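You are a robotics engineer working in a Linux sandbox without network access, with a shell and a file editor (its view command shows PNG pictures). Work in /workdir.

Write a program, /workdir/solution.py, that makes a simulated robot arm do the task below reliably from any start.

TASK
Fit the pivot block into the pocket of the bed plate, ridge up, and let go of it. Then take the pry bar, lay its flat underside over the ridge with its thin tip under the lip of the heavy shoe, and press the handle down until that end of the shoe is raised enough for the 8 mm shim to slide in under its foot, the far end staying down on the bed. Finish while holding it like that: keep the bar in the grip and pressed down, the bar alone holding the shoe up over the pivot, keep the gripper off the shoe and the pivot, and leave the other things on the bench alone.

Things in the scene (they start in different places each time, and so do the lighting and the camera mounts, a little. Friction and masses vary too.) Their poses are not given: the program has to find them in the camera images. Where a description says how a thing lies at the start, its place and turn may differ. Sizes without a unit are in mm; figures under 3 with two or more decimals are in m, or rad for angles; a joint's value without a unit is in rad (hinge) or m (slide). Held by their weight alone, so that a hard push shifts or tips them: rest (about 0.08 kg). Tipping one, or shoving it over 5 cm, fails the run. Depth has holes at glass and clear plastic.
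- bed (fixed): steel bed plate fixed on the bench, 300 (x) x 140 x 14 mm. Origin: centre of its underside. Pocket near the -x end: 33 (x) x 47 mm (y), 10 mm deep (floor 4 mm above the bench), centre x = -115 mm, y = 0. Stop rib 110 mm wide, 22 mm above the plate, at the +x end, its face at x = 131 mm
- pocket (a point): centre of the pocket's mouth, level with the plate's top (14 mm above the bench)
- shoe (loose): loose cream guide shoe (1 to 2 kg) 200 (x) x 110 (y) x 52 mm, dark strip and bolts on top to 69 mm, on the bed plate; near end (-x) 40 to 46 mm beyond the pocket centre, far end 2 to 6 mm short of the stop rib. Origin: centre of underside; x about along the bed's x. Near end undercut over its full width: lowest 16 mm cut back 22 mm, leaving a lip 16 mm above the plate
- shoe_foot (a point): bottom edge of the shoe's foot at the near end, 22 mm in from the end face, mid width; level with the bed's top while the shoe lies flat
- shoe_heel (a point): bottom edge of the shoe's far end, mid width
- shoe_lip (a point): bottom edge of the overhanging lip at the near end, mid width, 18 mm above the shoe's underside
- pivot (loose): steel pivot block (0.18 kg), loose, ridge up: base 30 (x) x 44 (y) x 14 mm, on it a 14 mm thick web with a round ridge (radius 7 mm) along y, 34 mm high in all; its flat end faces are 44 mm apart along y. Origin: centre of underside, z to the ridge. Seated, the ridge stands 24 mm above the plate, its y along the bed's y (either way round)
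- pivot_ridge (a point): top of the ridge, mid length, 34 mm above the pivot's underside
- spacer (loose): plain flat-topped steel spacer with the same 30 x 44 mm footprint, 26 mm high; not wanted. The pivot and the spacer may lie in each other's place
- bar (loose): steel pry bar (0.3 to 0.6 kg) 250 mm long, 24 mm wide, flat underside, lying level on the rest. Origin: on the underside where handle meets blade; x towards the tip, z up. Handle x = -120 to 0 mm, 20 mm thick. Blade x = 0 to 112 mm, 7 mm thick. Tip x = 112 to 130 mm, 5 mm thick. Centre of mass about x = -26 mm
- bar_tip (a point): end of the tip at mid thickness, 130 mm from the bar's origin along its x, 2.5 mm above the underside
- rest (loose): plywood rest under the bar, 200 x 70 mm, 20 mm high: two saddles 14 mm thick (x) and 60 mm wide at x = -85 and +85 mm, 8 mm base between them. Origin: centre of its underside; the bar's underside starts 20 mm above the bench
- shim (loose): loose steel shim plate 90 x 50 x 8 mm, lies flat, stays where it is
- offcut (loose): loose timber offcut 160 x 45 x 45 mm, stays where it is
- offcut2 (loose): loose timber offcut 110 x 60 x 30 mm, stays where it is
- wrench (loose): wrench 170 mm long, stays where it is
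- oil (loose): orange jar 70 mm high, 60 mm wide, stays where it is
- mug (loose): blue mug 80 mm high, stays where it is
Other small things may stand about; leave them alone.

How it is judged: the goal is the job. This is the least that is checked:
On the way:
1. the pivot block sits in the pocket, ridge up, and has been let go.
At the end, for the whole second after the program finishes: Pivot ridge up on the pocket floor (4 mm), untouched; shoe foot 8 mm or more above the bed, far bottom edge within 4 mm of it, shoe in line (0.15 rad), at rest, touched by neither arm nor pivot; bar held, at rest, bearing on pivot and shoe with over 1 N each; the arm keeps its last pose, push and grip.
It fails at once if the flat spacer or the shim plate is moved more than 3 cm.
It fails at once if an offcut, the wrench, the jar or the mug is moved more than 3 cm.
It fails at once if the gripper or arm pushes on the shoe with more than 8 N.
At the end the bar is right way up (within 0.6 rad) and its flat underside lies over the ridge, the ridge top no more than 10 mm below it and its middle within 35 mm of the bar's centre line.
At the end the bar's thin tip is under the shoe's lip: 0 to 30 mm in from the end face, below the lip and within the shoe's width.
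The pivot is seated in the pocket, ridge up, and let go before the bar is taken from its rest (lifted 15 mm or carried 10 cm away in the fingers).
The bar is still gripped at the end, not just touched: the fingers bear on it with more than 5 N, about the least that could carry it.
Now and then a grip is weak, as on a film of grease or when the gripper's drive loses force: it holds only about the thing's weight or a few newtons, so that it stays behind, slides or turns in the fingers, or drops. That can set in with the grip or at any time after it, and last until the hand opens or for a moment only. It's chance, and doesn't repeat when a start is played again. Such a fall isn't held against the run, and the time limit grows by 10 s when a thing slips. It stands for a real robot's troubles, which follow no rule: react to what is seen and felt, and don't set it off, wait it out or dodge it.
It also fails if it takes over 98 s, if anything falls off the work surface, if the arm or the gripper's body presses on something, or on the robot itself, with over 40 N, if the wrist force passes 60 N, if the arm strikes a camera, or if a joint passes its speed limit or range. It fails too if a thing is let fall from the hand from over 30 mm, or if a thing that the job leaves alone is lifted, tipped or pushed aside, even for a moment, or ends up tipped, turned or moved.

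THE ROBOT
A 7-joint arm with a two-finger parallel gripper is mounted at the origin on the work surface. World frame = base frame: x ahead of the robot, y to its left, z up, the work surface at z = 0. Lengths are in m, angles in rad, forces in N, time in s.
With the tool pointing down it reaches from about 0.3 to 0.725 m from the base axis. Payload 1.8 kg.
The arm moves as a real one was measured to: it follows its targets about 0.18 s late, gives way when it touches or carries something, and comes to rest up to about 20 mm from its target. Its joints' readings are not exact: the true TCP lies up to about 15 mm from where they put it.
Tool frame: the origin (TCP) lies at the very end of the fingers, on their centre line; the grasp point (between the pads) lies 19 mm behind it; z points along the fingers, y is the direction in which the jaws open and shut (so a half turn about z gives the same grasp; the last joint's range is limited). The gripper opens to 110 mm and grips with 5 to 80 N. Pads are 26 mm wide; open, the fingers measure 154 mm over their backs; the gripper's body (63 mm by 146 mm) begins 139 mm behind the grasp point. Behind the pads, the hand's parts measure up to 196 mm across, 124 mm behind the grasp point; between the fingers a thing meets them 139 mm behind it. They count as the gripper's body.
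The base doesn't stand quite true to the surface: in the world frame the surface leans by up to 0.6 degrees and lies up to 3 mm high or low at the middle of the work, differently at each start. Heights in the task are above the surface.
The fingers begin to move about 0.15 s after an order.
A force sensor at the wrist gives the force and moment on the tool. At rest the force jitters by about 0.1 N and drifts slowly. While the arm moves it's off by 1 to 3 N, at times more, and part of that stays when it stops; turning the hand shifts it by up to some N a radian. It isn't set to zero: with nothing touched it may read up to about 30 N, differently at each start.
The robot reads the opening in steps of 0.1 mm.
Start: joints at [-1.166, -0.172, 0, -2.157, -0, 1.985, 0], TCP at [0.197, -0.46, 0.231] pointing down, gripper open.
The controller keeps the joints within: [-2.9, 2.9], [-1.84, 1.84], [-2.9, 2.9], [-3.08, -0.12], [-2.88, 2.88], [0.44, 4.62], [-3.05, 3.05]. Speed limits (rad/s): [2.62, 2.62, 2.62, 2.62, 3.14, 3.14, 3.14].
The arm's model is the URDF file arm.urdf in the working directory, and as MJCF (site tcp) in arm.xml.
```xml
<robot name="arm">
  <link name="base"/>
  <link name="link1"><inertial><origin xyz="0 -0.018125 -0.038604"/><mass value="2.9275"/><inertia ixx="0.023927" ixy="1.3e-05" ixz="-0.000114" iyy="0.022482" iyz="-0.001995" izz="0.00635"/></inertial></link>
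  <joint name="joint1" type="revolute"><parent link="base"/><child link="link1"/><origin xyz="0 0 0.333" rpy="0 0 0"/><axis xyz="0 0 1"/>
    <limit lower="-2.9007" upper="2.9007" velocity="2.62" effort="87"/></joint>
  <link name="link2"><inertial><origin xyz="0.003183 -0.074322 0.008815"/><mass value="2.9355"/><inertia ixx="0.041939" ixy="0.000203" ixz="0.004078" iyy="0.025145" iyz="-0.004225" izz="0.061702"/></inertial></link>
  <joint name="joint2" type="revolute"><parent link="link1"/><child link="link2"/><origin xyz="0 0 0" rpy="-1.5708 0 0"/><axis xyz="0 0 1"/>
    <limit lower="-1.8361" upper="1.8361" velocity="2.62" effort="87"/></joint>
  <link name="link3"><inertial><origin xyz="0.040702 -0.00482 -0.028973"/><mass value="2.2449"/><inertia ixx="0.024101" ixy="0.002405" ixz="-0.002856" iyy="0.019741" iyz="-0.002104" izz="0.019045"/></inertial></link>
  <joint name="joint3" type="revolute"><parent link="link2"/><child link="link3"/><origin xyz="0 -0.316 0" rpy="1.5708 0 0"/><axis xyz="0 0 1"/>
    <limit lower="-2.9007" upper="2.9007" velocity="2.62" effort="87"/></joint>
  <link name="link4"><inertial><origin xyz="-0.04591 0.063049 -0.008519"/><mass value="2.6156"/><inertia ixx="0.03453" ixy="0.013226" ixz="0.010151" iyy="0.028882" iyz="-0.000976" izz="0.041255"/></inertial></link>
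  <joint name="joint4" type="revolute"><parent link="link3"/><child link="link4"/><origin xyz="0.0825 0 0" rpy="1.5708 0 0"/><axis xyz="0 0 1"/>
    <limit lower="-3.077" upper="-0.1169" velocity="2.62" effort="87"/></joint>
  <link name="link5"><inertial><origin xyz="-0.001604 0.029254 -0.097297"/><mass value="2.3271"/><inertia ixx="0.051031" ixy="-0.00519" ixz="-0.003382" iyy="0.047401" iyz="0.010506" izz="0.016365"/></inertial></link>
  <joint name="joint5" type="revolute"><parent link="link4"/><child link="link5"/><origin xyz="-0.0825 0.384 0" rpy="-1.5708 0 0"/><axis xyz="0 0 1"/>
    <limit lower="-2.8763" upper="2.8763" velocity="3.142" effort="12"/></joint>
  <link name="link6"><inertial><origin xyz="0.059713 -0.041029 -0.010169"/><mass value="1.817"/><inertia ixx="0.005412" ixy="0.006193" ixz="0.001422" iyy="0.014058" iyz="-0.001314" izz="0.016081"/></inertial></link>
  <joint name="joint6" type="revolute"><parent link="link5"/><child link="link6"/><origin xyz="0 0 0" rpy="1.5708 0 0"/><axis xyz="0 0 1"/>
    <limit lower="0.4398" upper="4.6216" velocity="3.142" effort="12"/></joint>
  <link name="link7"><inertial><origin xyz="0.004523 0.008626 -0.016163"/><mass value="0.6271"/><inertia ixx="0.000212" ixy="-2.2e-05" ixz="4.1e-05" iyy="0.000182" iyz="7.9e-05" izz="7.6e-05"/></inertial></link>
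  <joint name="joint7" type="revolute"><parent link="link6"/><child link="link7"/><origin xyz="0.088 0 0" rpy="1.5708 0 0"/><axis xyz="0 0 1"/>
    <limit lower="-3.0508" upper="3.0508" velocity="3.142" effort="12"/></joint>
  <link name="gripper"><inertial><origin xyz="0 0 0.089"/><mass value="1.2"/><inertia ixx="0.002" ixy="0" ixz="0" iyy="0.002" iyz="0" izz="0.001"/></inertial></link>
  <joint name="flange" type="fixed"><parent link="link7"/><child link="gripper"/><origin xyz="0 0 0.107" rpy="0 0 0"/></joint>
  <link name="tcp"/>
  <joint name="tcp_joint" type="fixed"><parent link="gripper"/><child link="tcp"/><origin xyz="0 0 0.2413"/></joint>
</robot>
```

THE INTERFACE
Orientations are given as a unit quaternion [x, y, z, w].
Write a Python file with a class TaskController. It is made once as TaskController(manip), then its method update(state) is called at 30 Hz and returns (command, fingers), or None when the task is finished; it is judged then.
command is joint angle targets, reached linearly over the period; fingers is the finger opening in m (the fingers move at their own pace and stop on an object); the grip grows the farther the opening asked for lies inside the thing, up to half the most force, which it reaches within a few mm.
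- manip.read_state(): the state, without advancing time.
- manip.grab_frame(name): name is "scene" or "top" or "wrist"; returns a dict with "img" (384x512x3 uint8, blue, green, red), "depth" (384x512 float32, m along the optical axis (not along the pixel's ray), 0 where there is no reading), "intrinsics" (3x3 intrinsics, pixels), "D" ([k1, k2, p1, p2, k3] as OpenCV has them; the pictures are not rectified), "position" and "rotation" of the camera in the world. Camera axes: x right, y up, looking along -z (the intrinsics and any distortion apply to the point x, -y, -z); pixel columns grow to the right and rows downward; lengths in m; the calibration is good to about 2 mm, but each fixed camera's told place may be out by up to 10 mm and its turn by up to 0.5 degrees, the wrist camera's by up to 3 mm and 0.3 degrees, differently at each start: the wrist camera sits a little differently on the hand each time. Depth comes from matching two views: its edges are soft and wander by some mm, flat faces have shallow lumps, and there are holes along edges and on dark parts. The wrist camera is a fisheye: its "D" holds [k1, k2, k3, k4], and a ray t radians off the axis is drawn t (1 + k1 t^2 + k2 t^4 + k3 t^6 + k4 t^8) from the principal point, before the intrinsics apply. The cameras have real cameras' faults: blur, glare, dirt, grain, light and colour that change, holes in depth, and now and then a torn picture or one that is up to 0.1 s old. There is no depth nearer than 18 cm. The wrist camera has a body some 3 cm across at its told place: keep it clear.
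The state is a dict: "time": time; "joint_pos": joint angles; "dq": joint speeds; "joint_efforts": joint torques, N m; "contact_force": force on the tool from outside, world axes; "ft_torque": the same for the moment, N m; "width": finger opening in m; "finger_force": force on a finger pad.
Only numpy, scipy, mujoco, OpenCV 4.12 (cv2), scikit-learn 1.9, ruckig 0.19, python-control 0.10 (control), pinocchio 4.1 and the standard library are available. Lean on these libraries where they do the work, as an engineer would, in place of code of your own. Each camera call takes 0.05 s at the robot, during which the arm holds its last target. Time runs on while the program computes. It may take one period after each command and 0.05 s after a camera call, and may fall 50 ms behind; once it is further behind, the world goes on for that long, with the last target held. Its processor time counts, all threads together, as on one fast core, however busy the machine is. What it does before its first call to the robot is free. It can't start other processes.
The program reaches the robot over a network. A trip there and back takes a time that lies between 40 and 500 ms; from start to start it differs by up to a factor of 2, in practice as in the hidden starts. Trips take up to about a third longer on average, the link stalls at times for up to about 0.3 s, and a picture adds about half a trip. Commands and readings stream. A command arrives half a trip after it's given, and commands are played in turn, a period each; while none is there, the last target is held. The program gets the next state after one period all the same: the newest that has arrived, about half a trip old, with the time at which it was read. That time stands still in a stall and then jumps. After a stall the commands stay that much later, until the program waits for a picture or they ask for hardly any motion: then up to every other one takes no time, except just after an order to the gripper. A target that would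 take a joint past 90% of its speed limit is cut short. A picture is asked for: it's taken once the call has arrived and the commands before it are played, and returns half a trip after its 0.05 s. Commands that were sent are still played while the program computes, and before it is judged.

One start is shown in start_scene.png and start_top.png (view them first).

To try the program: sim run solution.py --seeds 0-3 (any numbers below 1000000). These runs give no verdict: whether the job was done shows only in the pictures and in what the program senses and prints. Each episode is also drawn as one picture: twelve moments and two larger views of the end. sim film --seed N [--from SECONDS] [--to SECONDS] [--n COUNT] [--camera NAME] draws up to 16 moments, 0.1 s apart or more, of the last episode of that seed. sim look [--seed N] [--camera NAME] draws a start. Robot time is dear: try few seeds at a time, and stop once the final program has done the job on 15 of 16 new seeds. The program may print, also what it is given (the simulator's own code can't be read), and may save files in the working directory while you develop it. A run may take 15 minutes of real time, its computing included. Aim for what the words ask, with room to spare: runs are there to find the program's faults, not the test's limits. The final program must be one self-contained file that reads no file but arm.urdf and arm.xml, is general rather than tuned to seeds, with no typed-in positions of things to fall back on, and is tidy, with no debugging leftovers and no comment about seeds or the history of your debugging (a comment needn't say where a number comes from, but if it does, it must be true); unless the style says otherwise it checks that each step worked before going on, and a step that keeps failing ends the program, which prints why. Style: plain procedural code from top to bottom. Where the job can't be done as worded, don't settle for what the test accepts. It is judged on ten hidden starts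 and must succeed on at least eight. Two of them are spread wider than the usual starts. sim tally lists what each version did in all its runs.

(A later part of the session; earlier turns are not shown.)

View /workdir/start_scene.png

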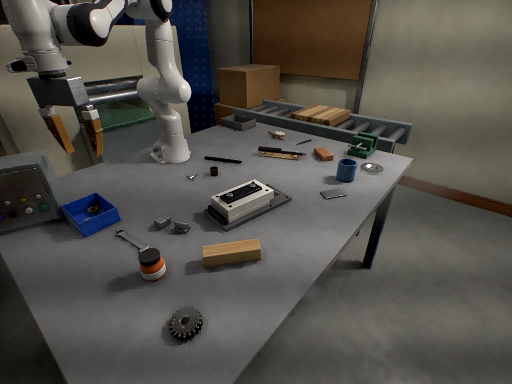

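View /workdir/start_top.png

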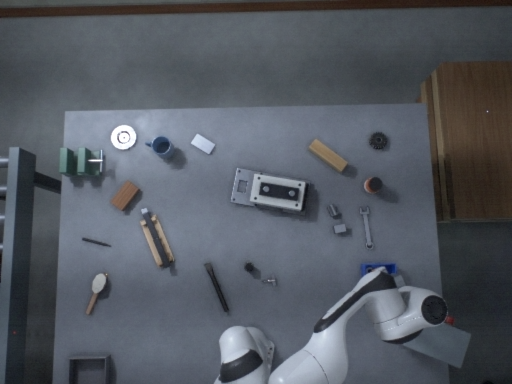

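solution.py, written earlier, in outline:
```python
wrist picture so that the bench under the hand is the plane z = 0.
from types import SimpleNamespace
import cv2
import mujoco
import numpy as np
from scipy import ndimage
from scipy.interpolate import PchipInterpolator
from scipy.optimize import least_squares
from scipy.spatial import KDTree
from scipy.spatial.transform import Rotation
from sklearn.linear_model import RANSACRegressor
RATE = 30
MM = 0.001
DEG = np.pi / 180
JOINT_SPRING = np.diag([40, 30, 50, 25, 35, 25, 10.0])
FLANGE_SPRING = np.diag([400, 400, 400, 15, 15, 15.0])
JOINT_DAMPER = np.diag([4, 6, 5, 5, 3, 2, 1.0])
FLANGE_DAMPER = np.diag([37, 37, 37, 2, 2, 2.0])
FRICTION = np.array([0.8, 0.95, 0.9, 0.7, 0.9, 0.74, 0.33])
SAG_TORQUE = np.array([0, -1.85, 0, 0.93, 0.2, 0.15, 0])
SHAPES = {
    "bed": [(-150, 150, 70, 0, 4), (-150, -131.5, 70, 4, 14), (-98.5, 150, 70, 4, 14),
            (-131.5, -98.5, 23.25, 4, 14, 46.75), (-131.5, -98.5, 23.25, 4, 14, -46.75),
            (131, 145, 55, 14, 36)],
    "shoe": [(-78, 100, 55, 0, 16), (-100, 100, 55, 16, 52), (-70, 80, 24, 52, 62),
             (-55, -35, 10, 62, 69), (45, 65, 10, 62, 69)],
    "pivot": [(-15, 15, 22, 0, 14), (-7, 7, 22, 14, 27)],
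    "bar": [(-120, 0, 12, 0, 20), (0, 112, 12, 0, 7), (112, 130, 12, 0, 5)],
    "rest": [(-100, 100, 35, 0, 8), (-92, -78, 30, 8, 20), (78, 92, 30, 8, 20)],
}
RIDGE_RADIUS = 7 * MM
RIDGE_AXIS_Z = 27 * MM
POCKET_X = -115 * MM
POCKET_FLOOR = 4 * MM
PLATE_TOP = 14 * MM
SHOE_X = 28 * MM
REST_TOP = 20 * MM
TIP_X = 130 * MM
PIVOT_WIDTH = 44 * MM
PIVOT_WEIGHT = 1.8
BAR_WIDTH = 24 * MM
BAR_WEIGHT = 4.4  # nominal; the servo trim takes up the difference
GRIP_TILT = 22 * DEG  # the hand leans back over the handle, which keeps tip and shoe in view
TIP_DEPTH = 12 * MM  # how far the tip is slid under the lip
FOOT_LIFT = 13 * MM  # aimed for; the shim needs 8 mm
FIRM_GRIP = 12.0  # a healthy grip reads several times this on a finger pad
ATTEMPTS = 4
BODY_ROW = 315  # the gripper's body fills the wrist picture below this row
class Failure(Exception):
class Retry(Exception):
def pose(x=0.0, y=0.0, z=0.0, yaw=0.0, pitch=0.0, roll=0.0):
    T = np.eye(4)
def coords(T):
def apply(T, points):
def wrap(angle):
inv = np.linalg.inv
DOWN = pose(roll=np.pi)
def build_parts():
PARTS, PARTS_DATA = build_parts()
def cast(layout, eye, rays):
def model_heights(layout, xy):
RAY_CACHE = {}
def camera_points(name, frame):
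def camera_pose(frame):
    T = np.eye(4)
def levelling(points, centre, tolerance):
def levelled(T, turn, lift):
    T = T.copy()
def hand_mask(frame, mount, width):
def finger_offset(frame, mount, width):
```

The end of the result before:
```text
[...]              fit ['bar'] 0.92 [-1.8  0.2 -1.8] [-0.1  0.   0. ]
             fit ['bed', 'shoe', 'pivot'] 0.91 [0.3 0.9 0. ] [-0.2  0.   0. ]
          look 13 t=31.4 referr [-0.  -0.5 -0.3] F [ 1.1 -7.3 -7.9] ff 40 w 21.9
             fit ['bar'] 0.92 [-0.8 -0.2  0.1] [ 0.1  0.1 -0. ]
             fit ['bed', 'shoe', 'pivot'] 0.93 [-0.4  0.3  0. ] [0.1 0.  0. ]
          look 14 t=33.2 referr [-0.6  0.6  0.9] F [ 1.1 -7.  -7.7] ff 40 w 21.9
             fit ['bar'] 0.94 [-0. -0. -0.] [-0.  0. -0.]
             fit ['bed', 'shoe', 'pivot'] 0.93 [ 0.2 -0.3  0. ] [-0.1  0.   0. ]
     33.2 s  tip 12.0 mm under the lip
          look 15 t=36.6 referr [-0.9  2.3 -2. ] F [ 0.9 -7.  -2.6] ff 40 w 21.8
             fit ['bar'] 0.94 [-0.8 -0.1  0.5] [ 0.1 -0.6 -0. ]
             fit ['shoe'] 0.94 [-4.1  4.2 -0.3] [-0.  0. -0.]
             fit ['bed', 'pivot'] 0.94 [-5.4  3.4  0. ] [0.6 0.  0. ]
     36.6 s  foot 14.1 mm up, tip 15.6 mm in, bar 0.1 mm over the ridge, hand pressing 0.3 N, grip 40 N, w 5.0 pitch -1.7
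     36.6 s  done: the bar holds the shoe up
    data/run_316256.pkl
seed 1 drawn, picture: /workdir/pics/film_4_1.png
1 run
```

View /workdir/pics/film_4_1.png

```bash
cd /workdir; cat > show.py <<'E'
import sys,pickle
from solution import *
log,fr,top=pickle.load(open(sys.argv[1],'rb'))
ims=[]
for i in map(int,sys.argv[2:]):
    f=fr[i]; v=wrist_view(f['frame'],f['tool'],f['mount'],f['width']); lay={}
    for n,l,a in f['fits']: lay.update(l)
    d,h=cast(lay,v.eye,v.rays); r=d-v.depth
    im=cv2.applyColorMap(np.clip(r*127/.01+128,0,255).astype('u1'),cv2.COLORMAP_TURBO); im[~v.valid]=0
    c=f['frame']['img'].copy(); c=np.clip(c*(110/c[:200].mean()),0,255).astype('u1'); cv2.putText(c,str(i),(5,20),0,.7,(0,255,255),2)
    ims.append(np.vstack([c,im]))
while len(ims)%4: ims.append(ims[0]*0)
cv2.imwrite('m.png',np.vstack([np.hstack(ims[i:i+4]) for i in range(0,len(ims),4)]))
E
python show.py data/run_316256.pkl 1 2 3 7 8 13 14 15
```

View /workdir/m.png

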